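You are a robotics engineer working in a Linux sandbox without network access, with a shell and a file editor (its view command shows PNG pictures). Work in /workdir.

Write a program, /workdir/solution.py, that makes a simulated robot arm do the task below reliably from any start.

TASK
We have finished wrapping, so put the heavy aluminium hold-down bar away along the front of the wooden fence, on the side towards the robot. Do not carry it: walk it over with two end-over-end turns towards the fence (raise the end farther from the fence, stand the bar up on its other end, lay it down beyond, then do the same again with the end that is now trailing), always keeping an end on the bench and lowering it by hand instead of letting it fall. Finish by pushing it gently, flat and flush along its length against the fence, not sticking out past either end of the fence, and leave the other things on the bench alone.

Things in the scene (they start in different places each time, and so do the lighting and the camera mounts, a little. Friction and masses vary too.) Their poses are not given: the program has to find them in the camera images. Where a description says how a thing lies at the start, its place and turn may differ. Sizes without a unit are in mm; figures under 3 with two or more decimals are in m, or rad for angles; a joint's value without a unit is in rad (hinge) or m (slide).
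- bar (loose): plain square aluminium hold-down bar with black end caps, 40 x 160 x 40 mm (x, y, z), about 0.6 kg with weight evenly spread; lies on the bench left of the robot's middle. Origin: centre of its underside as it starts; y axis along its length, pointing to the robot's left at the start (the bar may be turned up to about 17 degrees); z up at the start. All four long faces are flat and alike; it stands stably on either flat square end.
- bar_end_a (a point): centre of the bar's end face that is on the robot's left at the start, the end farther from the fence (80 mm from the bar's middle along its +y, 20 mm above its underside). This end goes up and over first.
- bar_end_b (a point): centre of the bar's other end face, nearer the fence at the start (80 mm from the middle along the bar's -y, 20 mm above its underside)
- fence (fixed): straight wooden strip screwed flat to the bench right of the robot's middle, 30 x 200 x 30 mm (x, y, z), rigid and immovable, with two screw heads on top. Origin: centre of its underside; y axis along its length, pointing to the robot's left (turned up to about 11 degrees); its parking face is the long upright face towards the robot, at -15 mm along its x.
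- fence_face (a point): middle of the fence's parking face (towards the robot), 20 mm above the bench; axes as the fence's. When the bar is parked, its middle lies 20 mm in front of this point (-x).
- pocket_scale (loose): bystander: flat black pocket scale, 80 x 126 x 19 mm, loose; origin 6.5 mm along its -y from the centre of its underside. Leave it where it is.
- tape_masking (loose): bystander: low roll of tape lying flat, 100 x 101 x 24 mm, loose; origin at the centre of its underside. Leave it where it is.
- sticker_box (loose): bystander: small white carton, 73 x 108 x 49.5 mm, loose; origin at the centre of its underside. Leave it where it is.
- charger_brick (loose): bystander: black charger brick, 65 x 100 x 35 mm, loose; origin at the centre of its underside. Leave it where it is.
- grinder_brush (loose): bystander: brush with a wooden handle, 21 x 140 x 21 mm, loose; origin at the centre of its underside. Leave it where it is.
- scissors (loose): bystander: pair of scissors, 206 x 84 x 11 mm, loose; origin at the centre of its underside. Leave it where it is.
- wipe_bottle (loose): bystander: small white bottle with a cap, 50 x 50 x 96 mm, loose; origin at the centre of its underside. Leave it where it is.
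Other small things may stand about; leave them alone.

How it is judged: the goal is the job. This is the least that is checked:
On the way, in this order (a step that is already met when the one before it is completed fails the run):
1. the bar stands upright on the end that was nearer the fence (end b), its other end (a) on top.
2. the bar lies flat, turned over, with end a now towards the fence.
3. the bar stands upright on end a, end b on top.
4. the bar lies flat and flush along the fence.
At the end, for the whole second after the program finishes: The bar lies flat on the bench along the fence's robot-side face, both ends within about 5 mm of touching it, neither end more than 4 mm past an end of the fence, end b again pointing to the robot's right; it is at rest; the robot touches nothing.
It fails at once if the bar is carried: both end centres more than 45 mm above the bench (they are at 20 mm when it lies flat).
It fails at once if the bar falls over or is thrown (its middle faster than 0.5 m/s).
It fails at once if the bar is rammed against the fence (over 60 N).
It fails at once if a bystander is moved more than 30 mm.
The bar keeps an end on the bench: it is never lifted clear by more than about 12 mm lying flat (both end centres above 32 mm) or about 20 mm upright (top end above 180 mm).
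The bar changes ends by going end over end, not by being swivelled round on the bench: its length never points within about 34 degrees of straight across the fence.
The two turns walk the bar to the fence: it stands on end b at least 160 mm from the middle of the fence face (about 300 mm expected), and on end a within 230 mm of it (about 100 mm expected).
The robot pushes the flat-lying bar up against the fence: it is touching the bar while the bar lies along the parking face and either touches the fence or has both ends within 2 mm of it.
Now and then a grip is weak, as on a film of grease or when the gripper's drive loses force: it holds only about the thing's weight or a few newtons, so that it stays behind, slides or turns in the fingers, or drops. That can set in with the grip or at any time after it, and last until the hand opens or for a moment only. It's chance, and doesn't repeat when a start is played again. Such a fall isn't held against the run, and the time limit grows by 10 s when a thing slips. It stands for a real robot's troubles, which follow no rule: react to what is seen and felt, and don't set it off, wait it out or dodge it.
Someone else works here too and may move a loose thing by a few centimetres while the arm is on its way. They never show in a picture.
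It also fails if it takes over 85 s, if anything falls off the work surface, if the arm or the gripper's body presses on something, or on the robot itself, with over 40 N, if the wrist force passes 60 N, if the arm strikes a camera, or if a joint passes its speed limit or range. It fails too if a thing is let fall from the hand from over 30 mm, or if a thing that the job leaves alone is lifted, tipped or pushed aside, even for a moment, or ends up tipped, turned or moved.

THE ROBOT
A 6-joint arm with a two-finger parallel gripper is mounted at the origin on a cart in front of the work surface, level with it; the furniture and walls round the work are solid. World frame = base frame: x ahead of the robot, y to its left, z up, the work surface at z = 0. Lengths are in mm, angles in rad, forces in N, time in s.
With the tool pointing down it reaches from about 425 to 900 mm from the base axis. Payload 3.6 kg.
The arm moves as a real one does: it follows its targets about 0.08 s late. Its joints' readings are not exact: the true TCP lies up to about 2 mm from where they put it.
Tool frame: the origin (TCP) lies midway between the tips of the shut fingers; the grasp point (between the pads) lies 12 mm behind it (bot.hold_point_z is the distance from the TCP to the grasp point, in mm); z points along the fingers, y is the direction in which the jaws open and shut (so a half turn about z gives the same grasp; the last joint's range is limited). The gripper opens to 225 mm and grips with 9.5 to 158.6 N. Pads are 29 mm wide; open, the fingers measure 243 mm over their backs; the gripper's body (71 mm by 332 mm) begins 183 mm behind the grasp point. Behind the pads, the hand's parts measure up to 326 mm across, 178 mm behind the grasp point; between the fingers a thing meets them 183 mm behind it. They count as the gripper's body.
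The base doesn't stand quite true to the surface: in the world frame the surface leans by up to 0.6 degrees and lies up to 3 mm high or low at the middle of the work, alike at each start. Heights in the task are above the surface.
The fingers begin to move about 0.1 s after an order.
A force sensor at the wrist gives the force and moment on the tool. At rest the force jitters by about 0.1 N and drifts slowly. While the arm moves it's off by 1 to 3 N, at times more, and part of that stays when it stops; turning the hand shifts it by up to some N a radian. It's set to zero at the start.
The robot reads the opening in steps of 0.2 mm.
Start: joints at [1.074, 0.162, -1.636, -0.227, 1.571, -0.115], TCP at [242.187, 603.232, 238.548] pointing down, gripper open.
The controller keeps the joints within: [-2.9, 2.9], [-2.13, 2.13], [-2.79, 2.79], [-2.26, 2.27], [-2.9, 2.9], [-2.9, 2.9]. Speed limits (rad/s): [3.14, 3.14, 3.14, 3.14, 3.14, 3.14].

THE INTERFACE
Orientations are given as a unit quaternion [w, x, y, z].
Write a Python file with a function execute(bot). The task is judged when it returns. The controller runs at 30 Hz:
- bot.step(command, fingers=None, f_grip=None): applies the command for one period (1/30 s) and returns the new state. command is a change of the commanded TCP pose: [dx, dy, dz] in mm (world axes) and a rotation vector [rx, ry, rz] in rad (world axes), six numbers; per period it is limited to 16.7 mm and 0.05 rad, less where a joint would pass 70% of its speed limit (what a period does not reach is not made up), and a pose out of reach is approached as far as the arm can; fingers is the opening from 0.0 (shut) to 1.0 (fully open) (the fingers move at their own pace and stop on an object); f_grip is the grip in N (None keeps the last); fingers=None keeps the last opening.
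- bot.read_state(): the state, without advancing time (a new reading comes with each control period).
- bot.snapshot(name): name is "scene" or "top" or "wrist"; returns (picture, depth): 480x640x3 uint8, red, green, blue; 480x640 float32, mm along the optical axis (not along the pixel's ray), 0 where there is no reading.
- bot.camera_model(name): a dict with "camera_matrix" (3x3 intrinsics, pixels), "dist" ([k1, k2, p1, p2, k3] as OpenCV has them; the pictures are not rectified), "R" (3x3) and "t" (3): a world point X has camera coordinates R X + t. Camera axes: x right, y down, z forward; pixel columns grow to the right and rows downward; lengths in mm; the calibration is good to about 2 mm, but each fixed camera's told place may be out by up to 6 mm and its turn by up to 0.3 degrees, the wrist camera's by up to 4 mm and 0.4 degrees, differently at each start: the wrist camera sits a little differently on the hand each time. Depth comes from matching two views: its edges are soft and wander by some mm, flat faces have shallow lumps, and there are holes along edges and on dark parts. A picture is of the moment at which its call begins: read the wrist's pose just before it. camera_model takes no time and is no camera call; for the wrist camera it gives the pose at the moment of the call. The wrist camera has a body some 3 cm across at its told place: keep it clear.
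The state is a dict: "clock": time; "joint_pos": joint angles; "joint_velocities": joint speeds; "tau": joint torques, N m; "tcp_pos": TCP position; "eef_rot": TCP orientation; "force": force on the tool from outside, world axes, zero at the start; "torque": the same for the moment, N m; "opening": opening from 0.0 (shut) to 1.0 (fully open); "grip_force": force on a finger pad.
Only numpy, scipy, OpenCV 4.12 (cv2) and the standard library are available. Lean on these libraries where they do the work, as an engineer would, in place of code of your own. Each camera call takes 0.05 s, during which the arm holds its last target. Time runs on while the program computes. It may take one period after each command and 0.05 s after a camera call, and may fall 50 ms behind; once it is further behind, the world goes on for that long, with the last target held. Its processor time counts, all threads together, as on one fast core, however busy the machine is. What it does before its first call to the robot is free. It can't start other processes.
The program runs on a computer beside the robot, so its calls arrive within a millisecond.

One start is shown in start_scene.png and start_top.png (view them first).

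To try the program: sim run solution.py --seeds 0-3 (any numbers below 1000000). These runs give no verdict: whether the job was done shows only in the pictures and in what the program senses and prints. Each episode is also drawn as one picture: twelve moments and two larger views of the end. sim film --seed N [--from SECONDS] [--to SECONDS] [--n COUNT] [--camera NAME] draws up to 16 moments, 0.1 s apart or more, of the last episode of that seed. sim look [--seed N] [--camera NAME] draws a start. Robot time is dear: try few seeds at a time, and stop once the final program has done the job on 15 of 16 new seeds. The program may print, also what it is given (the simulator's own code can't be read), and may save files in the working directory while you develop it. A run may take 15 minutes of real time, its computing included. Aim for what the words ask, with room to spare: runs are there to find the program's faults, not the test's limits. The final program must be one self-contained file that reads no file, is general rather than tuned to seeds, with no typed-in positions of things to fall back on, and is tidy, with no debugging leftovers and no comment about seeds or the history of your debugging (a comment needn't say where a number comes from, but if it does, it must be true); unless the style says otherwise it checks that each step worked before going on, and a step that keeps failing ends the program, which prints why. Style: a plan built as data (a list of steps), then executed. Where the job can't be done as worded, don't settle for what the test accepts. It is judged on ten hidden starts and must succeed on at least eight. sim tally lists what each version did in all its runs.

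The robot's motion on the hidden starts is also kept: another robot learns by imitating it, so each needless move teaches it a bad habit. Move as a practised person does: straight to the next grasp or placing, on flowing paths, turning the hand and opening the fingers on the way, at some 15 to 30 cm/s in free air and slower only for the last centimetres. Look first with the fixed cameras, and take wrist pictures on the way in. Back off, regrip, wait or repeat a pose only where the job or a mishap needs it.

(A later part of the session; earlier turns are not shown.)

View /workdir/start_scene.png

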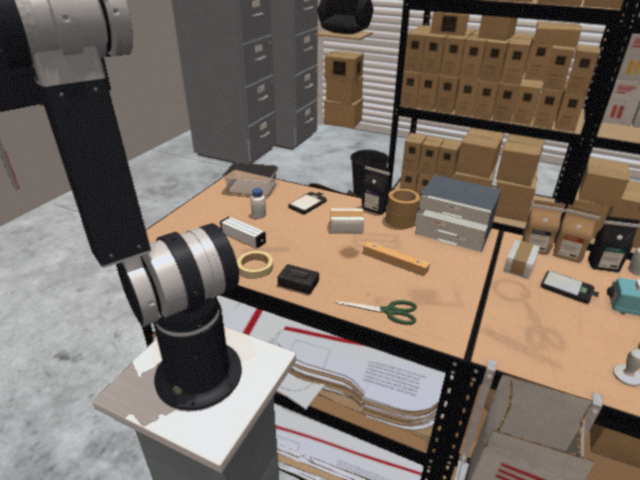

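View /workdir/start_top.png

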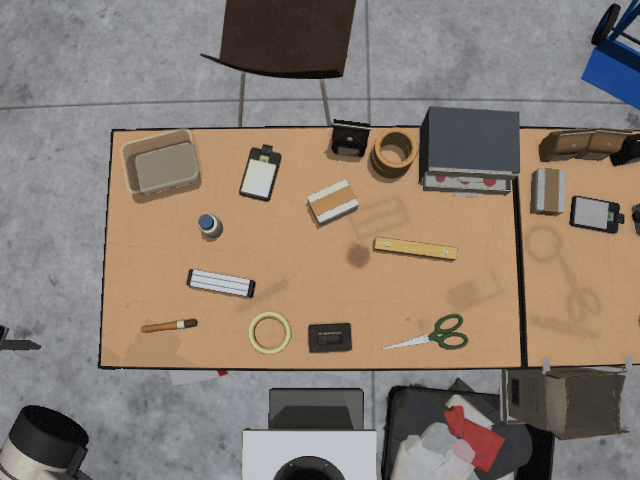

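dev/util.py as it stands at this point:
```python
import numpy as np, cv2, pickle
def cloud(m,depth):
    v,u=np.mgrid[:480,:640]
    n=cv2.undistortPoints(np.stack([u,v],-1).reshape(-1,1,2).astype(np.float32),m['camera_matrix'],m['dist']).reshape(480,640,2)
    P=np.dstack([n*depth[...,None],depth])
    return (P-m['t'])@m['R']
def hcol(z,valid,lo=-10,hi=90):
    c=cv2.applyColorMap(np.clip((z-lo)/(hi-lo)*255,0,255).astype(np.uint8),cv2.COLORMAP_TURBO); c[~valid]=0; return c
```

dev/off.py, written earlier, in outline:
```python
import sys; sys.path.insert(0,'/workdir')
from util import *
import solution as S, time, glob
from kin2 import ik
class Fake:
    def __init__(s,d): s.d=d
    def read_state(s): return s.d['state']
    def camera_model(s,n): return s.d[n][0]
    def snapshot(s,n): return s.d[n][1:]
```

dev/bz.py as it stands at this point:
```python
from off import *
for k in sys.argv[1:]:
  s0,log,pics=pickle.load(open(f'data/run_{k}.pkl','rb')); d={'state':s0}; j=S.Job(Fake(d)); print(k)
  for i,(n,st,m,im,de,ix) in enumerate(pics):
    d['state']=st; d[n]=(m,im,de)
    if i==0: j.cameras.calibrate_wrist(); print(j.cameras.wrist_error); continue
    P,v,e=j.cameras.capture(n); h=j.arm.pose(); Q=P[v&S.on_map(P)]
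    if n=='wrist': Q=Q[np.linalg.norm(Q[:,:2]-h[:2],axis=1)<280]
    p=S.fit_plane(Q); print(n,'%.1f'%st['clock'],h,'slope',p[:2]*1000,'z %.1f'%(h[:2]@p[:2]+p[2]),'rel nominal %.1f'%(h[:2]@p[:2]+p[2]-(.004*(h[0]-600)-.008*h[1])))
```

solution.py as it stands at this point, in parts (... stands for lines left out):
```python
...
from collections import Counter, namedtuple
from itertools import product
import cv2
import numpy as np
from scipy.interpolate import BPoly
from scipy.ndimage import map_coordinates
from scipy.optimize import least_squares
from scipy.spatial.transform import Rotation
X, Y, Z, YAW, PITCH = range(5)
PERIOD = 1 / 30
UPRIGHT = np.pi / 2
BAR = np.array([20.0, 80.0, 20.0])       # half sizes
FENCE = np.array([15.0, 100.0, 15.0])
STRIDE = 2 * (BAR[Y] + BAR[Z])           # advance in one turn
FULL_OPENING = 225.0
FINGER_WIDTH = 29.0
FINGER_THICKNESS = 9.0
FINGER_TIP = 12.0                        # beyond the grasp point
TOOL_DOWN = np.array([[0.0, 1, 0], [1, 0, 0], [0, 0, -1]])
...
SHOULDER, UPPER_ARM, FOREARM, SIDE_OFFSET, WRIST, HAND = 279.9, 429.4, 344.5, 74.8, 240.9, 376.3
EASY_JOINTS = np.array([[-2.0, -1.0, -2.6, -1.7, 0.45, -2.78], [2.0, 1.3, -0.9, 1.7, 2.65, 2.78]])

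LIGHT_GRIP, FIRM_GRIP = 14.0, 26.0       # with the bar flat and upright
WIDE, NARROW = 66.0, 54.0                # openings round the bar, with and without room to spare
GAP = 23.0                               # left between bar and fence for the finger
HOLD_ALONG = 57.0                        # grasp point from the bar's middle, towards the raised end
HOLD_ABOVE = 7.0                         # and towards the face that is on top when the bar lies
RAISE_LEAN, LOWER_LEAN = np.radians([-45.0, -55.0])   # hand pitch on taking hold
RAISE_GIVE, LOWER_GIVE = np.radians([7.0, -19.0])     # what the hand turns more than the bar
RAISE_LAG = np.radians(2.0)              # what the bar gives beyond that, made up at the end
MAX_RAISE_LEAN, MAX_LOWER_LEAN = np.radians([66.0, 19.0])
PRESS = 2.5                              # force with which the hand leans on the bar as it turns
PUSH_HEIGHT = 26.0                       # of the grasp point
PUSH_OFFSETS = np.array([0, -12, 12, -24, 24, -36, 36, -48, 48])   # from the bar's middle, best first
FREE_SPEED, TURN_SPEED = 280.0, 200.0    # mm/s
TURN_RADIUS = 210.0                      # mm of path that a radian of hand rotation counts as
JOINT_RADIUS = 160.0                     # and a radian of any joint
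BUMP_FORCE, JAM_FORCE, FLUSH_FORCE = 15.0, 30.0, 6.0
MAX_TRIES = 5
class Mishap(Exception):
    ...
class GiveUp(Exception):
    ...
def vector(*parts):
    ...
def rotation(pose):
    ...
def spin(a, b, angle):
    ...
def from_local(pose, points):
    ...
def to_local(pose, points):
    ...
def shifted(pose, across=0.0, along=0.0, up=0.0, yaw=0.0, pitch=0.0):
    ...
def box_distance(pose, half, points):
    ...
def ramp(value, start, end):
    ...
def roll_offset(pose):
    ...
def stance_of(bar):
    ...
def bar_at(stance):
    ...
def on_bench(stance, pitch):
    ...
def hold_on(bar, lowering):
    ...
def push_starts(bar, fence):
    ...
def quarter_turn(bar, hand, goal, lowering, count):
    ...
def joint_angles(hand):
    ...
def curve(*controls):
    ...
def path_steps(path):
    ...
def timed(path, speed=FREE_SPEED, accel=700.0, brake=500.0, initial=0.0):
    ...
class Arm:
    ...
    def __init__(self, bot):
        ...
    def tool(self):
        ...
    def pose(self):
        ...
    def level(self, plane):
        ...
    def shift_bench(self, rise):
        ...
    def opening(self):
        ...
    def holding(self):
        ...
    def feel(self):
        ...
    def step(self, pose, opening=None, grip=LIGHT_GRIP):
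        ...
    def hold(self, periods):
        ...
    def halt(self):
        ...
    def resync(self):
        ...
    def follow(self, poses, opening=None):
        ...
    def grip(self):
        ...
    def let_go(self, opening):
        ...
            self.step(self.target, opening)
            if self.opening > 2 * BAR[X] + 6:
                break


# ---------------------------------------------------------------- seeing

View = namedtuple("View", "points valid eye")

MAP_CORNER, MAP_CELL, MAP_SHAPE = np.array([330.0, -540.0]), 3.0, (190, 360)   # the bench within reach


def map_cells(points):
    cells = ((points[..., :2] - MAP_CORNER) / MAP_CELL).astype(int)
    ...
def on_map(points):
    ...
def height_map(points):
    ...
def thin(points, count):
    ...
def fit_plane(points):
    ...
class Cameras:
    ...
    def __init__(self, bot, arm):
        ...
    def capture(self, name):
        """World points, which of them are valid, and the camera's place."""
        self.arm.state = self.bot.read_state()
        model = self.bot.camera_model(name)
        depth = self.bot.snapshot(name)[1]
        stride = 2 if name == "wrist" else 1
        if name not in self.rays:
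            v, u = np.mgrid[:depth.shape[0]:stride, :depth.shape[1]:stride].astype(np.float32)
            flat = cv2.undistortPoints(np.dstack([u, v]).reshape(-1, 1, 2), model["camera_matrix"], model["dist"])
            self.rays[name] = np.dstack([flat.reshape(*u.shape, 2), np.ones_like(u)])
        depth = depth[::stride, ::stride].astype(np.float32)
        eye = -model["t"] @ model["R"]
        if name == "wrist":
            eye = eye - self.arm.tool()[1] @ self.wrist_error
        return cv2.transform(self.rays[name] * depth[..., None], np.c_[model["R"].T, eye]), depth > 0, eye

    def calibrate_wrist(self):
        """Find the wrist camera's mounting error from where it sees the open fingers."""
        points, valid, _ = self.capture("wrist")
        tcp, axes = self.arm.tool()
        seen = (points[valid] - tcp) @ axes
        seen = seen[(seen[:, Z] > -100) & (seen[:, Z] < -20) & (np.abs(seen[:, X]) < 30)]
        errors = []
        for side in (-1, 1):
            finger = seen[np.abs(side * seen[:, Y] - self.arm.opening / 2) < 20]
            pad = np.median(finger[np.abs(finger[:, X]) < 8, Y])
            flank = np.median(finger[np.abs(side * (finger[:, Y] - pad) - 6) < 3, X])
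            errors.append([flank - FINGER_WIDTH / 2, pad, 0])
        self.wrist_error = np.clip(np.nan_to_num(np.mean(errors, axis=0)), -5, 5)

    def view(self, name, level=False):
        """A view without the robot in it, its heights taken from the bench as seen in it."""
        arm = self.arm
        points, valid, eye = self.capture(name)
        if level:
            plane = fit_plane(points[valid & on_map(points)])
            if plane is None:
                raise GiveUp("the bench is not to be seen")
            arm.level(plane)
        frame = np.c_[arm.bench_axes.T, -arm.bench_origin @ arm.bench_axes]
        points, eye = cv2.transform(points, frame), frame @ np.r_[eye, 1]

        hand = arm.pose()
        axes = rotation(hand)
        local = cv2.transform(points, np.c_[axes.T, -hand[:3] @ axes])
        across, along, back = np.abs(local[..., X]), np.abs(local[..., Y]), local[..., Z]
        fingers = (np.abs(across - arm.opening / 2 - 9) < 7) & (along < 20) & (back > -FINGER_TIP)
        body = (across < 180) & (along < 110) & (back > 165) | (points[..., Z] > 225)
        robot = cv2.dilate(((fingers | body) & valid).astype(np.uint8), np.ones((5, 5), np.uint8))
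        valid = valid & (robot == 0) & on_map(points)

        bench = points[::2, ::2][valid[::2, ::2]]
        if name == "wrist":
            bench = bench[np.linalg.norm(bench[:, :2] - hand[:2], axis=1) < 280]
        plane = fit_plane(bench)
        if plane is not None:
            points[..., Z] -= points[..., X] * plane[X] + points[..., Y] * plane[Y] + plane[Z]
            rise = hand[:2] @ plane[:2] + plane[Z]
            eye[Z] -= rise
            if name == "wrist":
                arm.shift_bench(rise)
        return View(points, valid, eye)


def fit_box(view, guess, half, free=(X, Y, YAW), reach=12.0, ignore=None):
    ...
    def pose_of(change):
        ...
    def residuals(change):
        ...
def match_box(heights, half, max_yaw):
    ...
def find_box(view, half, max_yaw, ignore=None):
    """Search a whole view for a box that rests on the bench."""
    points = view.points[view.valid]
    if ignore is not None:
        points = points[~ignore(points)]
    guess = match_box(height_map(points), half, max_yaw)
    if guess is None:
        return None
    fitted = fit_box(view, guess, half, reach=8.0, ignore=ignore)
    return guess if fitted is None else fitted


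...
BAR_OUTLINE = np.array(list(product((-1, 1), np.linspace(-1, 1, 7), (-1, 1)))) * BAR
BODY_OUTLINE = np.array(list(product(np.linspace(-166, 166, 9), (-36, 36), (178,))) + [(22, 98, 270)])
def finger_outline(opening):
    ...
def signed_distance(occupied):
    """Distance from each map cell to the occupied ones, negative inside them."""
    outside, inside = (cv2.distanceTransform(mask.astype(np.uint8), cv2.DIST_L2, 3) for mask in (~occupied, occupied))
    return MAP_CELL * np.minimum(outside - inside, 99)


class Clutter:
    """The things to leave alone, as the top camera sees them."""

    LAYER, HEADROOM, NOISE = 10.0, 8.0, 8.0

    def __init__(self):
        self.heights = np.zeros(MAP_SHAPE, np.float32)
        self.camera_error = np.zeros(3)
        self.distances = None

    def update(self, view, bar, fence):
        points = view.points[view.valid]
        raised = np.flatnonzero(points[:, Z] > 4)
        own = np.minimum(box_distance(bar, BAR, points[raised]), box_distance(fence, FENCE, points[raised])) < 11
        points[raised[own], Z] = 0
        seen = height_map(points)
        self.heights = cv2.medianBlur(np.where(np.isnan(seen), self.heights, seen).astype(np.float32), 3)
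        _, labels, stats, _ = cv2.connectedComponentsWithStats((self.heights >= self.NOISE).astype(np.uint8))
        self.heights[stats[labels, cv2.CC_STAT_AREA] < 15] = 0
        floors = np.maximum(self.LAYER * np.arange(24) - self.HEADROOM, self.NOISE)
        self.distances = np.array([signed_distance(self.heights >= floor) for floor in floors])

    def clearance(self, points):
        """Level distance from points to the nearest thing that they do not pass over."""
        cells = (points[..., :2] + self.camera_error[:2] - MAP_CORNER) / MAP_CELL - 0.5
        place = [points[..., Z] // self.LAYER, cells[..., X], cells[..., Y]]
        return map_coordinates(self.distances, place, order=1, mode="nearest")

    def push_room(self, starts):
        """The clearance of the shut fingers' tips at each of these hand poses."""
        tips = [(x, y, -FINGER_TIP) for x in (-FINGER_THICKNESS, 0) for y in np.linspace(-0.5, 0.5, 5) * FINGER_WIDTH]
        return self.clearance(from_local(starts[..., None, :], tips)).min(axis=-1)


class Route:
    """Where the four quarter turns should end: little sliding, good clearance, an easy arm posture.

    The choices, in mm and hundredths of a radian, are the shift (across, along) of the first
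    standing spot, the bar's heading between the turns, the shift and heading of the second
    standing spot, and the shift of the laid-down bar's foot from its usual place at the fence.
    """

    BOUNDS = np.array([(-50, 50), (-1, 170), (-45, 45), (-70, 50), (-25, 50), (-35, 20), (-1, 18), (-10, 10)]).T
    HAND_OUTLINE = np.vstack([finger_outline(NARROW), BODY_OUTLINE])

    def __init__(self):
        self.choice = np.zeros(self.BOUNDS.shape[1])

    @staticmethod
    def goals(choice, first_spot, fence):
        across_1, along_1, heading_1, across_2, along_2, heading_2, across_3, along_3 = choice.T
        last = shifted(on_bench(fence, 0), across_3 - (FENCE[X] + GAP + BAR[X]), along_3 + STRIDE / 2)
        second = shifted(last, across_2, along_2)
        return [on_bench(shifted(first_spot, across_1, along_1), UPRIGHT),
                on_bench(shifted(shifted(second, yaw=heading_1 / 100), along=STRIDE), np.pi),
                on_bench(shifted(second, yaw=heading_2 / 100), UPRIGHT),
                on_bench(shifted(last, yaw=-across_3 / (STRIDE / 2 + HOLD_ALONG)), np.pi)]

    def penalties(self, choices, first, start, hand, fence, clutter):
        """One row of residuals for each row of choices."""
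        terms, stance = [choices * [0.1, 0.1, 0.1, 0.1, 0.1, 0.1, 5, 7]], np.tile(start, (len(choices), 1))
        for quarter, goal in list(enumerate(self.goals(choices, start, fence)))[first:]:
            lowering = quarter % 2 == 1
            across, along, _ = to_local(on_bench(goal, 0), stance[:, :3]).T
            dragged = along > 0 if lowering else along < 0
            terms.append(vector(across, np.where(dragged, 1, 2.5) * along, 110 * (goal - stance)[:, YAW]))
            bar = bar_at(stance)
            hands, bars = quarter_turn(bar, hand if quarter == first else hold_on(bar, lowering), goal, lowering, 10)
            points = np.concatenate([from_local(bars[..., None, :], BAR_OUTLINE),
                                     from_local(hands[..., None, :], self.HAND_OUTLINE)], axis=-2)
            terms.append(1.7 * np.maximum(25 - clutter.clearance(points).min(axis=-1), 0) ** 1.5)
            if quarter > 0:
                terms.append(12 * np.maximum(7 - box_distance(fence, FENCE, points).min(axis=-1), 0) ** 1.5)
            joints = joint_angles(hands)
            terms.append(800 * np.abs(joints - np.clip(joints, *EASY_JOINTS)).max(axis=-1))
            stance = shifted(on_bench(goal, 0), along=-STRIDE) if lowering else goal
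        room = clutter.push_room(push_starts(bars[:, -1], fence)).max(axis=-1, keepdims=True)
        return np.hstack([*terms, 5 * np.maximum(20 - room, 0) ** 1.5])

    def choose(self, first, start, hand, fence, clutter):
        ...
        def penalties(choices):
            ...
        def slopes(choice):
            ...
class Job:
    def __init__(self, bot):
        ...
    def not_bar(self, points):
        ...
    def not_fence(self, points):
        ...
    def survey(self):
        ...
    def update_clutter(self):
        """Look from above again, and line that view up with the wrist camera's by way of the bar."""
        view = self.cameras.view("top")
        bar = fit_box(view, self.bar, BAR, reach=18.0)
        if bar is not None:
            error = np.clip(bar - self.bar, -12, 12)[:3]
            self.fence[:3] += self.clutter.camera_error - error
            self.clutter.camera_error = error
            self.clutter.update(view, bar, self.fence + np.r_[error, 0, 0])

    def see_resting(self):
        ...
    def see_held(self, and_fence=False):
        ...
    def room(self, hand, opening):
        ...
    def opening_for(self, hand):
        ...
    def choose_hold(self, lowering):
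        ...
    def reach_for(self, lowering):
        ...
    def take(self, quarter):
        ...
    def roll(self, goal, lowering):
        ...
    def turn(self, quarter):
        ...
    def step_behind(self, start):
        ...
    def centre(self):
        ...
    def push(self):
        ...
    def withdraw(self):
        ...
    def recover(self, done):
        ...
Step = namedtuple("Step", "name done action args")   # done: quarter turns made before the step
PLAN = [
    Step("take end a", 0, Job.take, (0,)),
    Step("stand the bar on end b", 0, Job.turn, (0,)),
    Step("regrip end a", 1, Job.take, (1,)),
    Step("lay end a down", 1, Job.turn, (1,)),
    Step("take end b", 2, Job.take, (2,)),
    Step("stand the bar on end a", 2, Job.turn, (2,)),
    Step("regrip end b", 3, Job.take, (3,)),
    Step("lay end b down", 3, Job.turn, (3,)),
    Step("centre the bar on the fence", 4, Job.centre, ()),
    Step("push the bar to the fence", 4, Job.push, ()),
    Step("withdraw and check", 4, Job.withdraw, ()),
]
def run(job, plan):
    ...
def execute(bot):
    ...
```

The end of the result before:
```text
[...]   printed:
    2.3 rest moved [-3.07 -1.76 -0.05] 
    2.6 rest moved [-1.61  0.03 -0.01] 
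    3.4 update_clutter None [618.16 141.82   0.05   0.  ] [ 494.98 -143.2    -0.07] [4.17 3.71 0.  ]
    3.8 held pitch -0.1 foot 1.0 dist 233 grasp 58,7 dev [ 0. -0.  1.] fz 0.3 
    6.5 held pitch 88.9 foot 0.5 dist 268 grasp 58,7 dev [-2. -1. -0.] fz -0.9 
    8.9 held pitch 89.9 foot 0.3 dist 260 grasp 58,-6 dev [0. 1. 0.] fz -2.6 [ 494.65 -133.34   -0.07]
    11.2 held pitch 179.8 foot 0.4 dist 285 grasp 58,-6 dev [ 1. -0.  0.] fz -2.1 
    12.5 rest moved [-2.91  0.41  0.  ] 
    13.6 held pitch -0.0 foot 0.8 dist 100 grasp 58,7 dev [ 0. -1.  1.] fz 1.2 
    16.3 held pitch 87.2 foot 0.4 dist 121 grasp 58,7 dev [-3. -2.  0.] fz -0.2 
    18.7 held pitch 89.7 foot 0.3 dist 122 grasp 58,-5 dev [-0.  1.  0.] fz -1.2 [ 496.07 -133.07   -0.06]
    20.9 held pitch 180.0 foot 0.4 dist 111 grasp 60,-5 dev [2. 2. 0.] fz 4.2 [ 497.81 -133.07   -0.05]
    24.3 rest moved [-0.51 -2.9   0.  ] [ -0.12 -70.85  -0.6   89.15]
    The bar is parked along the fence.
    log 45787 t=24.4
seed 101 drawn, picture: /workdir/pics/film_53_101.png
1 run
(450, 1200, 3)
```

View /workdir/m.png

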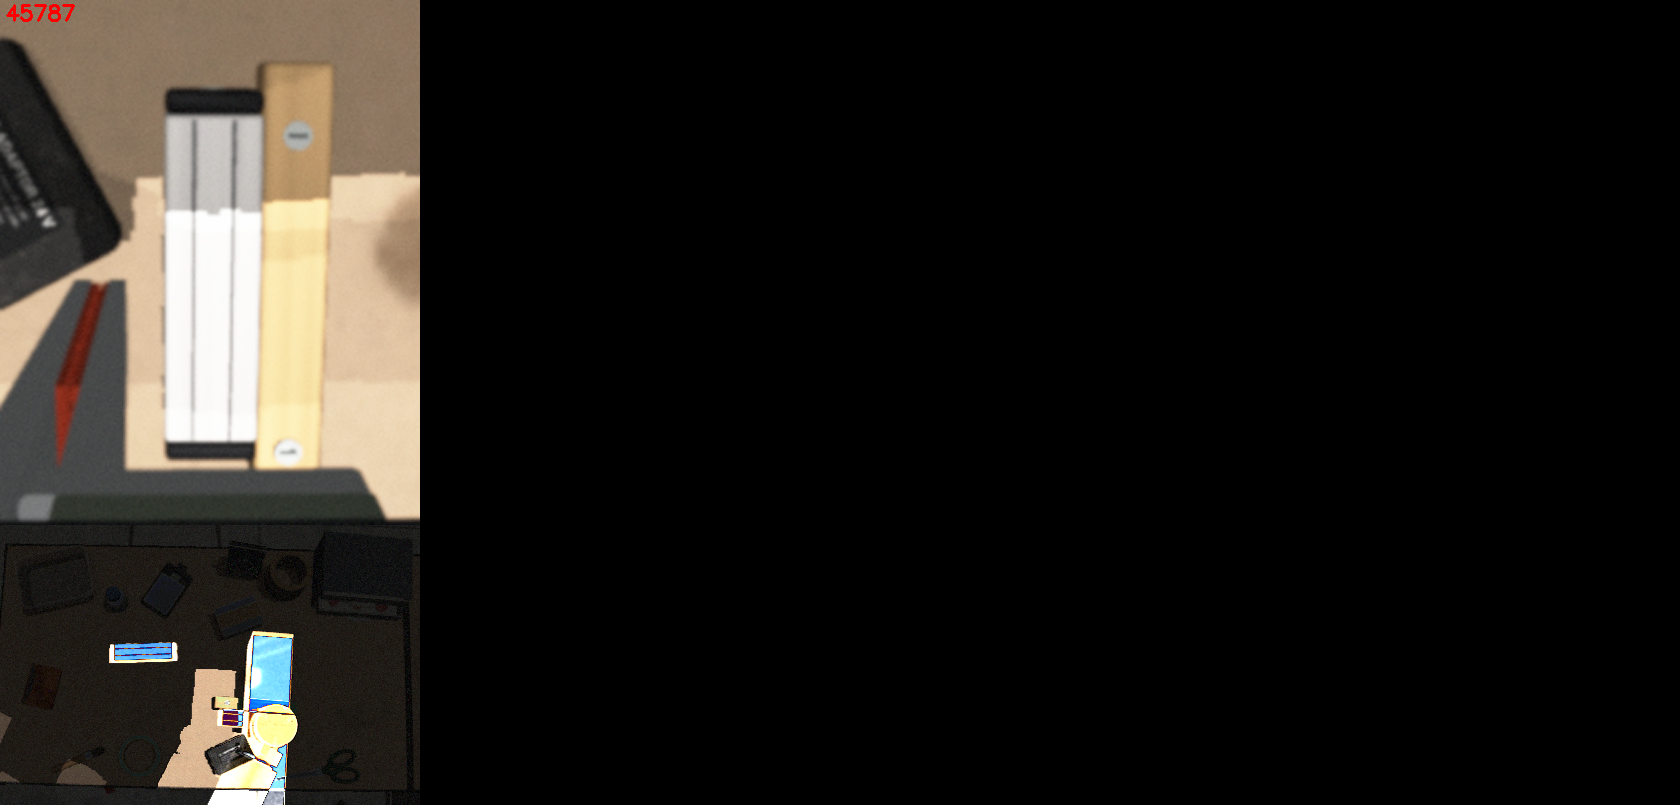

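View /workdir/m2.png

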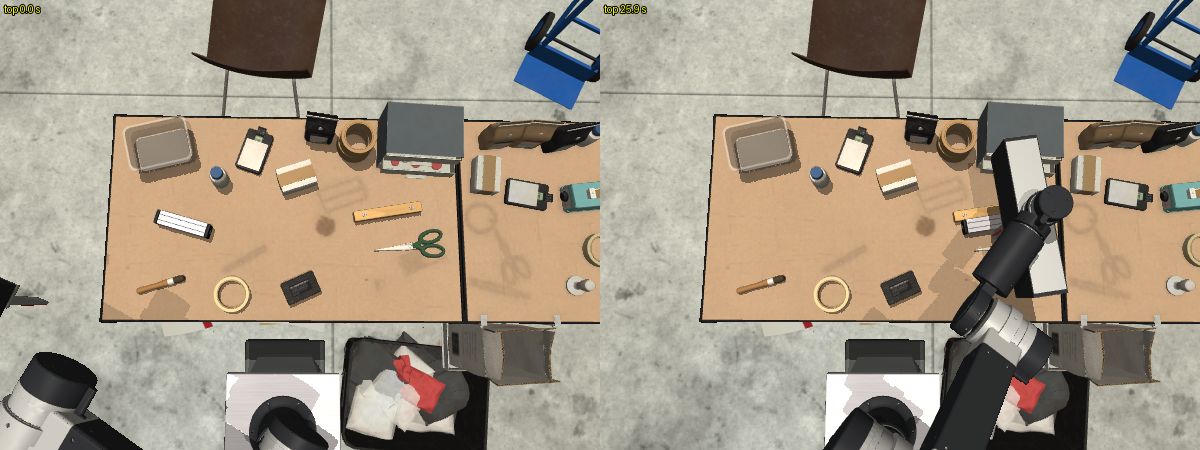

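```bash
cd /workdir; cat > dev/col.py <<'E'
from util import *
import glob
t=[]
for f in sorted(glob.glob('data/s[0-9]*.pkl'))[:16]:
    m,im,de=pickle.load(open(f,'rb'))['top']; P=cloud(m,de)
    ok=(de>0)&(P[...,0]>340)&(P[...,0]<880)&(abs(P[...,1])<480)
    c=cv2.blur(im.astype(np.float32),(3,3))+4; ch=c/c.sum(2,keepdims=True)
    dev=np.linalg.norm(ch-np.median(ch[ok],0),axis=2)
    o=np.where(ok,np.clip(dev/0.12*255,0,255),0).astype(np.uint8); o=cv2.cvtColor(o,cv2.COLOR_GRAY2BGR); o[(dev>.055)&ok]=(0,0,255)
    t.append(o[100:380,80:550])
cv2.imwrite('m.png',np.vstack([np.hstack(t[i:i+4]) for i in range(0,16,4)]))
E
python3 dev/col.py
```

View /workdir/m.png

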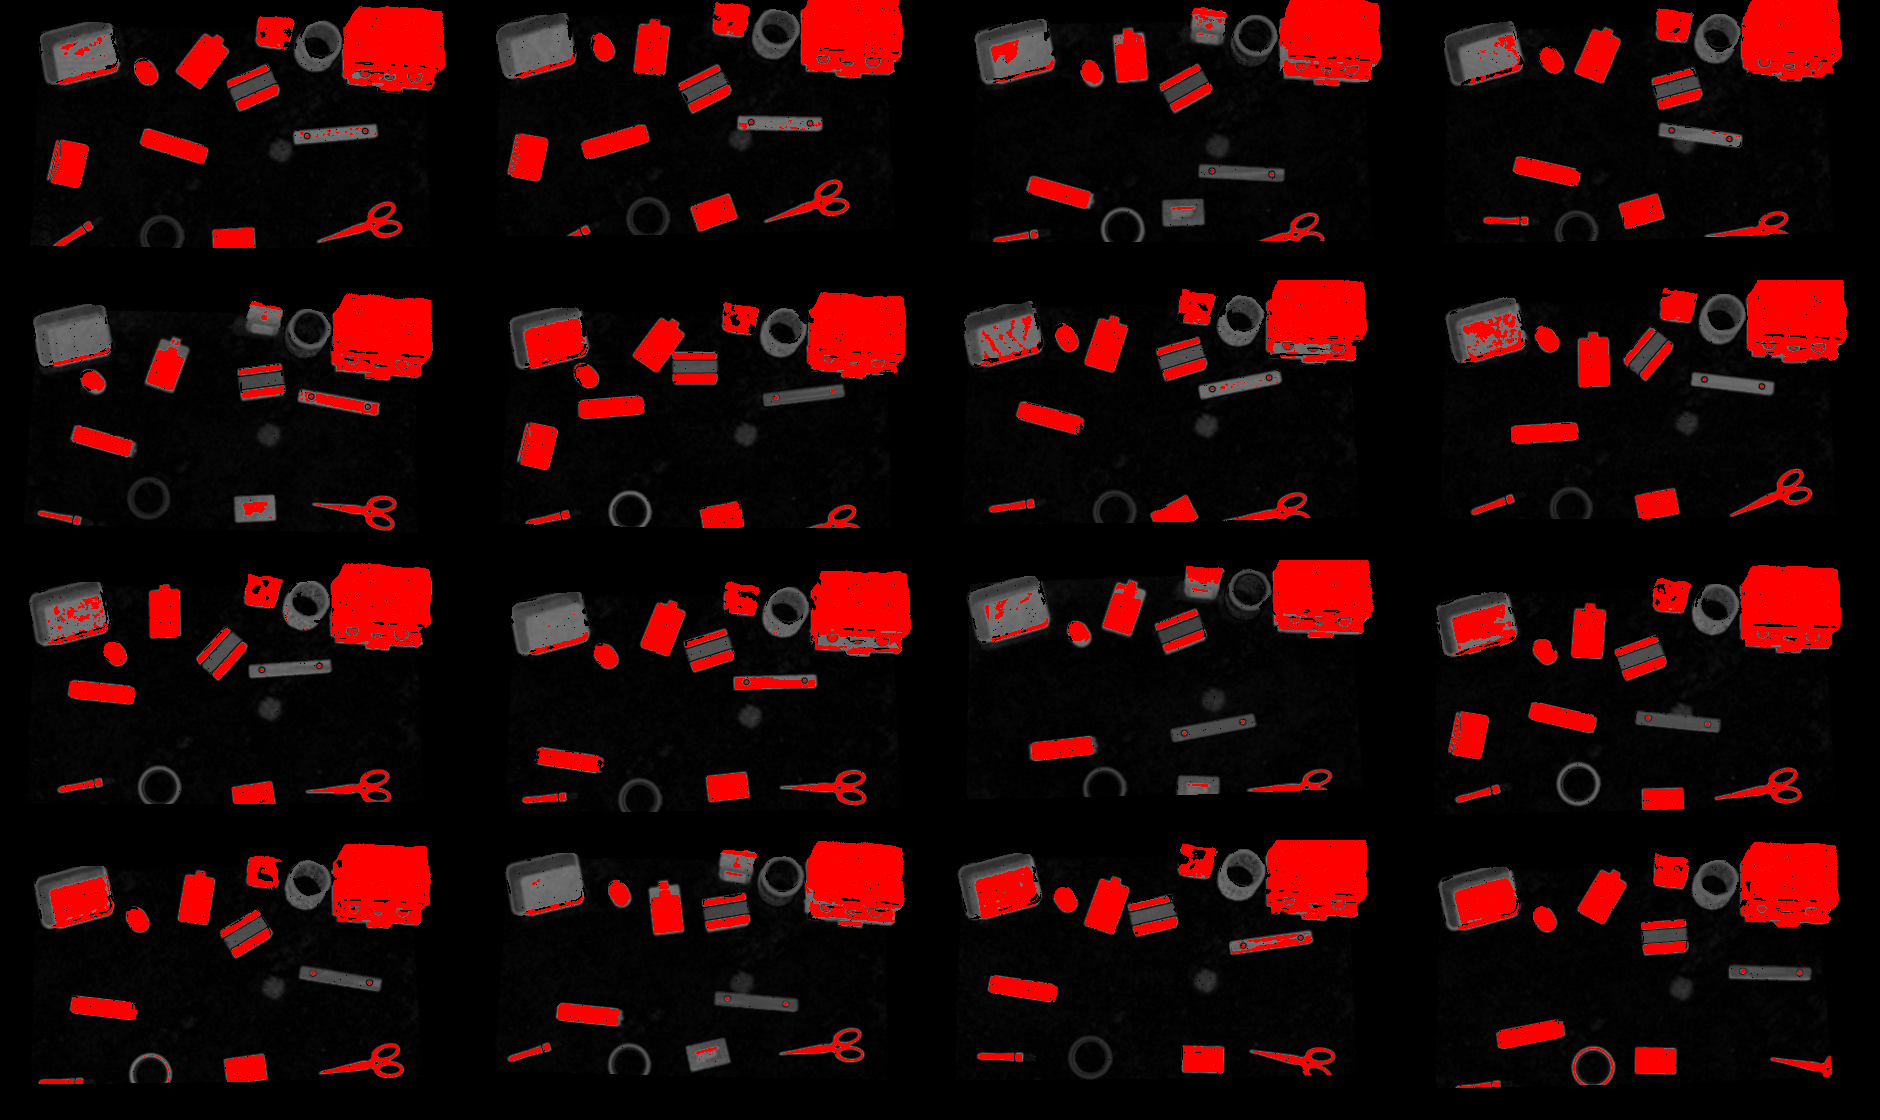

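```bash
cd /workdir; python3 - <<'E'
s=open('solution.py').read()
def rep(a,b,n=1):
    global s
    assert s.count(a)==n,a
    s=s.replace(a,b)
rep('"points valid eye"','"points valid eye picture"')
rep('"""World points, which of them are valid, and the camera\'s place."""','"""A view in the world frame."""')
rep("depth = self.bot.snapshot(name)[1]","picture, depth = self.bot.snapshot(name)")
rep('''        return cv2.transform(self.rays[name] * depth[..., None], np.c_[model["R"].T, eye]), depth > 0, eye
''','''        points = cv2.transform(self.rays[name] * depth[..., None], np.c_[model["R"].T, eye])
        return View(points, depth > 0, eye, picture[::stride, ::stride])
''')
rep('points, valid, _ = self.capture("wrist")','points, valid, _, _ = self.capture("wrist")')
rep('points, valid, eye = self.capture(name)','points, valid, eye, picture = self.capture(name)')
rep("return View(points, valid, eye)","return View(points, valid, eye, picture)")
rep('''        points = view.points[view.valid]
        raised = np.flatnonzero(points[:, Z] > 4)
        own = np.minimum(box_distance(bar, BAR, points[raised]), box_distance(fence, FENCE, points[raised])) < 11
        points[raised[own], Z] = 0
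''','''        """Take in a view. Things too flat to show in depth are told from the bench by their colour."""
        points = view.points[view.valid]
        colour = cv2.blur(view.picture, (3, 3))[view.valid] + 4.0
        colour /= colour.sum(axis=1, keepdims=True)
        odd = np.linalg.norm(colour - np.median(colour[::20], axis=0), axis=1) > 0.055
        things = np.flatnonzero(odd | (points[:, Z] > 4))
        apart = np.minimum(box_distance(bar, BAR, points[things]), box_distance(fence, FENCE, points[things]))
        points[things[apart < 11], Z] = 0
        flat = things[odd[things] & (apart > 17)]
        points[flat, Z] = np.maximum(points[flat, Z], self.FLAT)
''')
rep("LAYER, HEADROOM, NOISE = 10.0, 8.0, 8.0","LAYER, HEADROOM, NOISE, FLAT = 10.0, 8.0, 8.0, 11.0")
rep("HOLD_ABOVE = 7.0","HOLD_ABOVE = 9.0")
rep('''    standing spot, and the shift of the laid-down bar's foot from its usual place at the fence.
''','''    standing spot, and where the bar is laid down at last: how much nearer the fence than usual
    its foot and its held end come, and its shift along the fence.
''')
rep('''    BOUNDS = np.array([(-50, 50), (-1, 170), (-45, 45), (-70, 50), (-25, 50), (-35, 20), (-1, 18), (-10, 10)]).T
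''','''    BOUNDS = np.array([(-50, 50), (-1, 170), (-45, 45), (-70, 50), (-25, 50), (-35, 20), (-1, 18), (-1, 6), (-9, 9)]).T
    RELUCTANCE = np.array([0.1, 0.1, 0.1, 0.1, 0.1, 0.1, 5, 8, 7])
''')
rep("heading_2, across_3, along_3 = choice.T","heading_2, foot_3, end_3, along_3 = choice.T")
rep("across_3 - (FENCE[X] + GAP","foot_3 - (FENCE[X] + GAP")
rep("yaw=-across_3 / (","yaw=(end_3 - foot_3) / (")
rep("[choices * [0.1, 0.1, 0.1, 0.1, 0.1, 0.1, 5, 7]]","[choices * self.RELUCTANCE]")
open('solution.py','w').write(s)
E
awk 'length>120' solution.py
cat > dev/cl.py <<'E'
from off import *
import os
ims=[]
for f in sorted(glob.glob('data/run_*.pkl'),key=os.path.getmtime)[-9:]:
  s0,log,pics=pickle.load(open(f,'rb')); d={'state':s0}; j=S.Job(Fake(d))
  def use(p): d['state']=p[1]; d[p[0]]=p[2:5]; j.arm.state=p[1]
  use(pics[0]);use(pics[1]); j.survey(); use(pics[2]); j.see_resting(); use(pics[3]); j.see_resting(); use(pics[4]); j.update_clutter()
  j.route.choose(0,S.stance_of(j.bar),j.arm.pose(),j.fence,j.clutter); print(f,j.route.choice)
  im=cv2.resize(hcol(j.clutter.heights,j.clutter.heights>8,-10,180),None,fx=2,fy=2,interpolation=0)
  px=lambda p:((p[...,:2]+j.clutter.camera_error[:2]-S.MAP_CORNER)/1.5)[...,::-1].astype(np.int32)
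  box=lambda b,h,c:cv2.polylines(im,[cv2.convexHull(px(S.from_local(b,np.array(list(S.product((-1,1),repeat=3)))*h)))],True,c)
  box(j.fence,S.FENCE,(0,200,255)); box(j.bar,S.BAR,(255,255,255))
  for g in j.route.goals(j.route.choice,S.stance_of(j.bar),j.fence): box(S.bar_at(g),S.BAR,(0,255,0))
  ims.append(im[::-1,::-1][:,30:670])
cv2.imwrite('m.png',np.vstack([np.hstack(ims[i:i+3]) for i in range(0,9,3)]))
E
python3 dev/cl.py
```

View /workdir/m.png

```text
data/run_16894.pkl [-10.97   9.37   4.86  13.32  -0.95   2.27   0.47   0.01  -0.12]
data/run_15841.pkl [ 16.6   -1.    28.04 -23.25  31.82  14.29  -0.96   0.08   0.66]
data/run_45442.pkl [ 5.82  7.67  6.19  6.3   1.9   3.76  8.96 -0.38  1.41]
data/run_5661.pkl [19.87 31.69  9.64 -7.74 -8.31  4.68 -0.54  0.06 -1.07]
data/run_17156.pkl [ -5.62  -1.    13.18 -19.74  50.     6.86  -0.9    0.03   2.86]
data/run_37415.pkl [ 34.54  -1.   -10.7    6.67  50.    -5.48   0.43  -0.06   2.87]
data/run_11484.pkl [ 50.    37.11  -8.09  18.99  50.   -35.    18.    -0.59   2.7 ]
data/run_28279.pkl [-10.9   -1.   -16.02  18.44  36.84  -8.31   0.97  -0.09   0.76]
data/run_45787.pkl [-27.19  80.82 -29.97  -5.28   8.66  15.78  17.99   1.26  -9.  ]
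```

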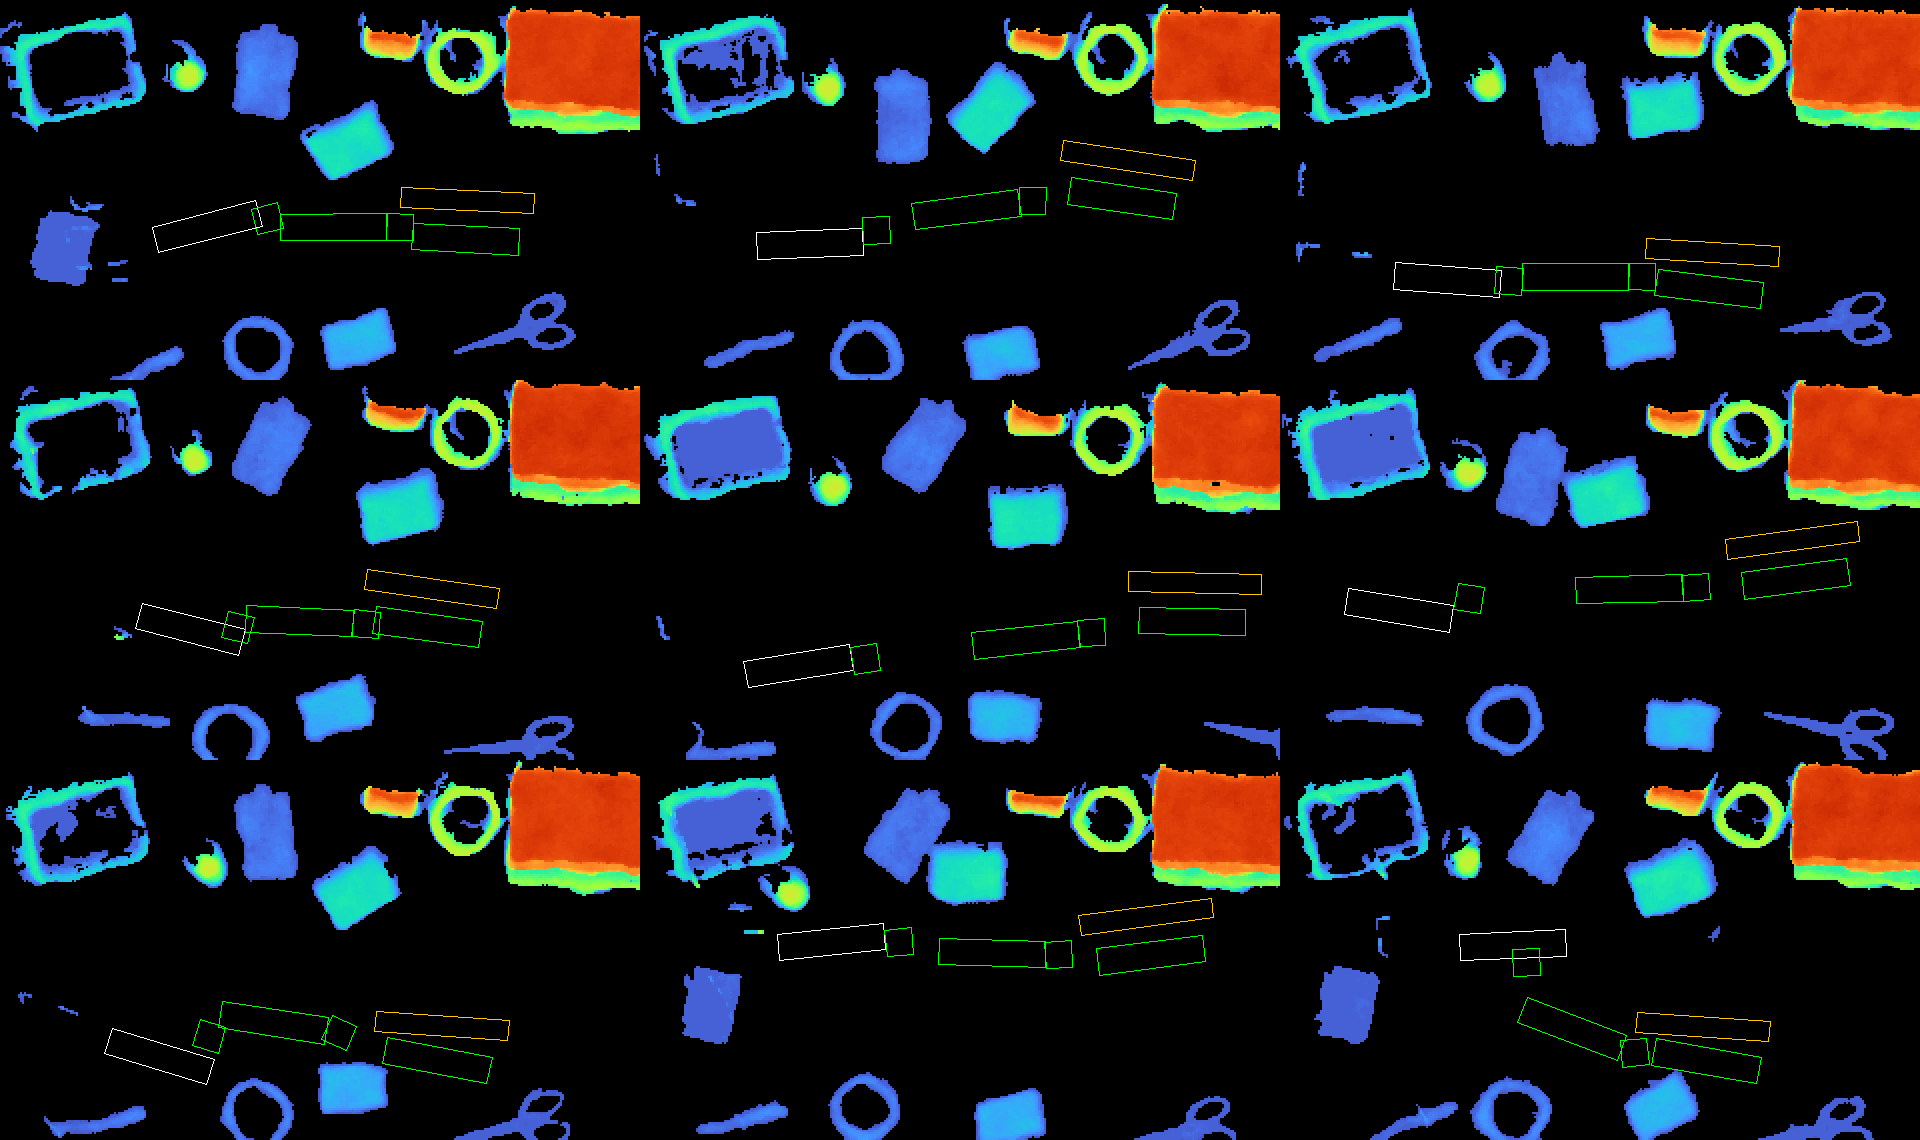

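```bash
cd /workdir; python3 - <<'E'
s=open('solution.py').read()
def rep(a,b,n=1):
    global s
    assert s.count(a)==n,a
    s=s.replace(a,b)
rep('''            self.clutter.update(view, bar, self.fence + np.r_[error, 0, 0])
''','''            ahead = view.valid & (view.points[..., Y] < self.arm.target[Y])    # the arm hides the rest
            self.clutter.update(view._replace(valid=ahead), bar, self.fence + np.r_[error, 0, 0])
''')
open('solution.py','w').write(s)
E
cat >> dev/cl.py <<'E'
for k in ('11484','45787'):
  s0,log,pics=pickle.load(open(f'data/run_{k}.pkl','rb')); d={'state':s0}; j=S.Job(Fake(d))
  use(pics[0]);use(pics[1]); j.survey(); use(pics[2]); j.see_resting(); use(pics[3]); j.see_resting(); use(pics[4]); j.update_clutter()
  st0=S.stance_of(j.bar)
  for c0 in (None,[48,30,-29,14,48,-35,18,0,-9],[0,50,-29,0,0,0,18,3,-9]):
    j.route=S.Route()
    if c0: j.route.choice=np.array(c0,float)
    j.route.choose(0,st0,j.arm.pose(),j.fence,j.clutter); st=st0; cl=[]
    for q,g in enumerate(j.route.goals(j.route.choice,st,j.fence)):
        b=S.bar_at(st);H,B=S.quarter_turn(b,S.hold_on(b,q%2),g,q%2,60)
        O=np.array(list(S.product((-1,1),np.linspace(-1,1,41),(-1,0,1))))*S.BAR
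        cl.append([j.clutter.clearance(S.from_local(B[:,None],O)).min(),S.box_distance(j.fence,S.FENCE,S.from_local(B[:,None],O)).min()])
        st=S.shifted(S.on_bench(g,0),along=-200) if q%2 else g
    print(k,j.route.choice,(j.route.penalties(j.route.choice[None],0,st0,j.arm.pose(),j.fence,j.clutter)**2).sum().round(),np.array(cl).T.round(1).tolist())
E
python3 dev/cl.py
```

```text
data/run_16894.pkl [-10.97   9.37   4.86  13.32  -0.95   2.27   0.47   0.01  -0.12]
data/run_15841.pkl [ 16.6   -1.    28.04 -23.25  31.82  14.29  -0.96   0.08   0.66]
data/run_45442.pkl [ 5.82  7.67  6.19  6.3   1.9   3.76  8.96 -0.38  1.41]
data/run_5661.pkl [19.87 31.69  9.64 -7.74 -8.31  4.68 -0.54  0.06 -1.07]
data/run_17156.pkl [ -5.62  -1.    13.18 -19.74  50.     6.86  -0.9    0.03   2.86]
data/run_37415.pkl [ 34.54  -1.   -10.7    6.67  50.    -5.48   0.43  -0.06   2.87]
data/run_11484.pkl [ 50.    37.11  -8.09  18.99  50.   -35.    18.    -0.59   2.7 ]
data/run_28279.pkl [-10.9   -1.   -16.02  18.44  36.84  -8.31   0.97  -0.09   0.76]
data/run_45787.pkl [-27.19  80.82 -29.97  -5.28   8.66  15.78  17.99   1.26  -9.  ]
11484 [ 50.    37.11  -8.09  18.99  50.   -35.    18.    -0.59   2.7 ] 155254.0 [[35.9, 28.1, 18.5, 5.5], [223.4, 71.0, 27.1, 1.5]]
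11484 [ 50.    33.88 -17.34  15.66  50.   -35.    17.99  -0.54  -5.38] 169644.0 [[35.8, 25.2, 15.3, 6.8], [220.2, 60.9, 19.0, 1.3]]
11484 [ 50.    37.11  -8.09  18.99  50.   -35.    18.    -0.59   2.7 ] 155254.0 [[35.9, 28.1, 18.5, 5.5], [223.4, 71.0, 27.1, 1.5]]
45787 [-27.19  80.82 -29.97  -5.28   8.66  15.78  17.99   1.26  -9.  ] 83748.0 [[64.8, 55.6, 23.1, 1.7], [133.5, 13.4, 7.4, 5.2]]
45787 [-16.03  70.49 -38.91  -6.85  12.67  20.    17.62   1.19  -9.  ] 84970.0 [[64.8, 58.4, 23.7, 1.3], [133.4, 14.6, 8.7, 5.4]]
45787 [-26.53  63.5  -36.3   -3.21   3.63   8.6   18.     1.13  -9.  ] 82105.0 [[64.8, 55.2, 23.2, 1.6], [132.3, 6.2, 5.4, 5.7]]
```

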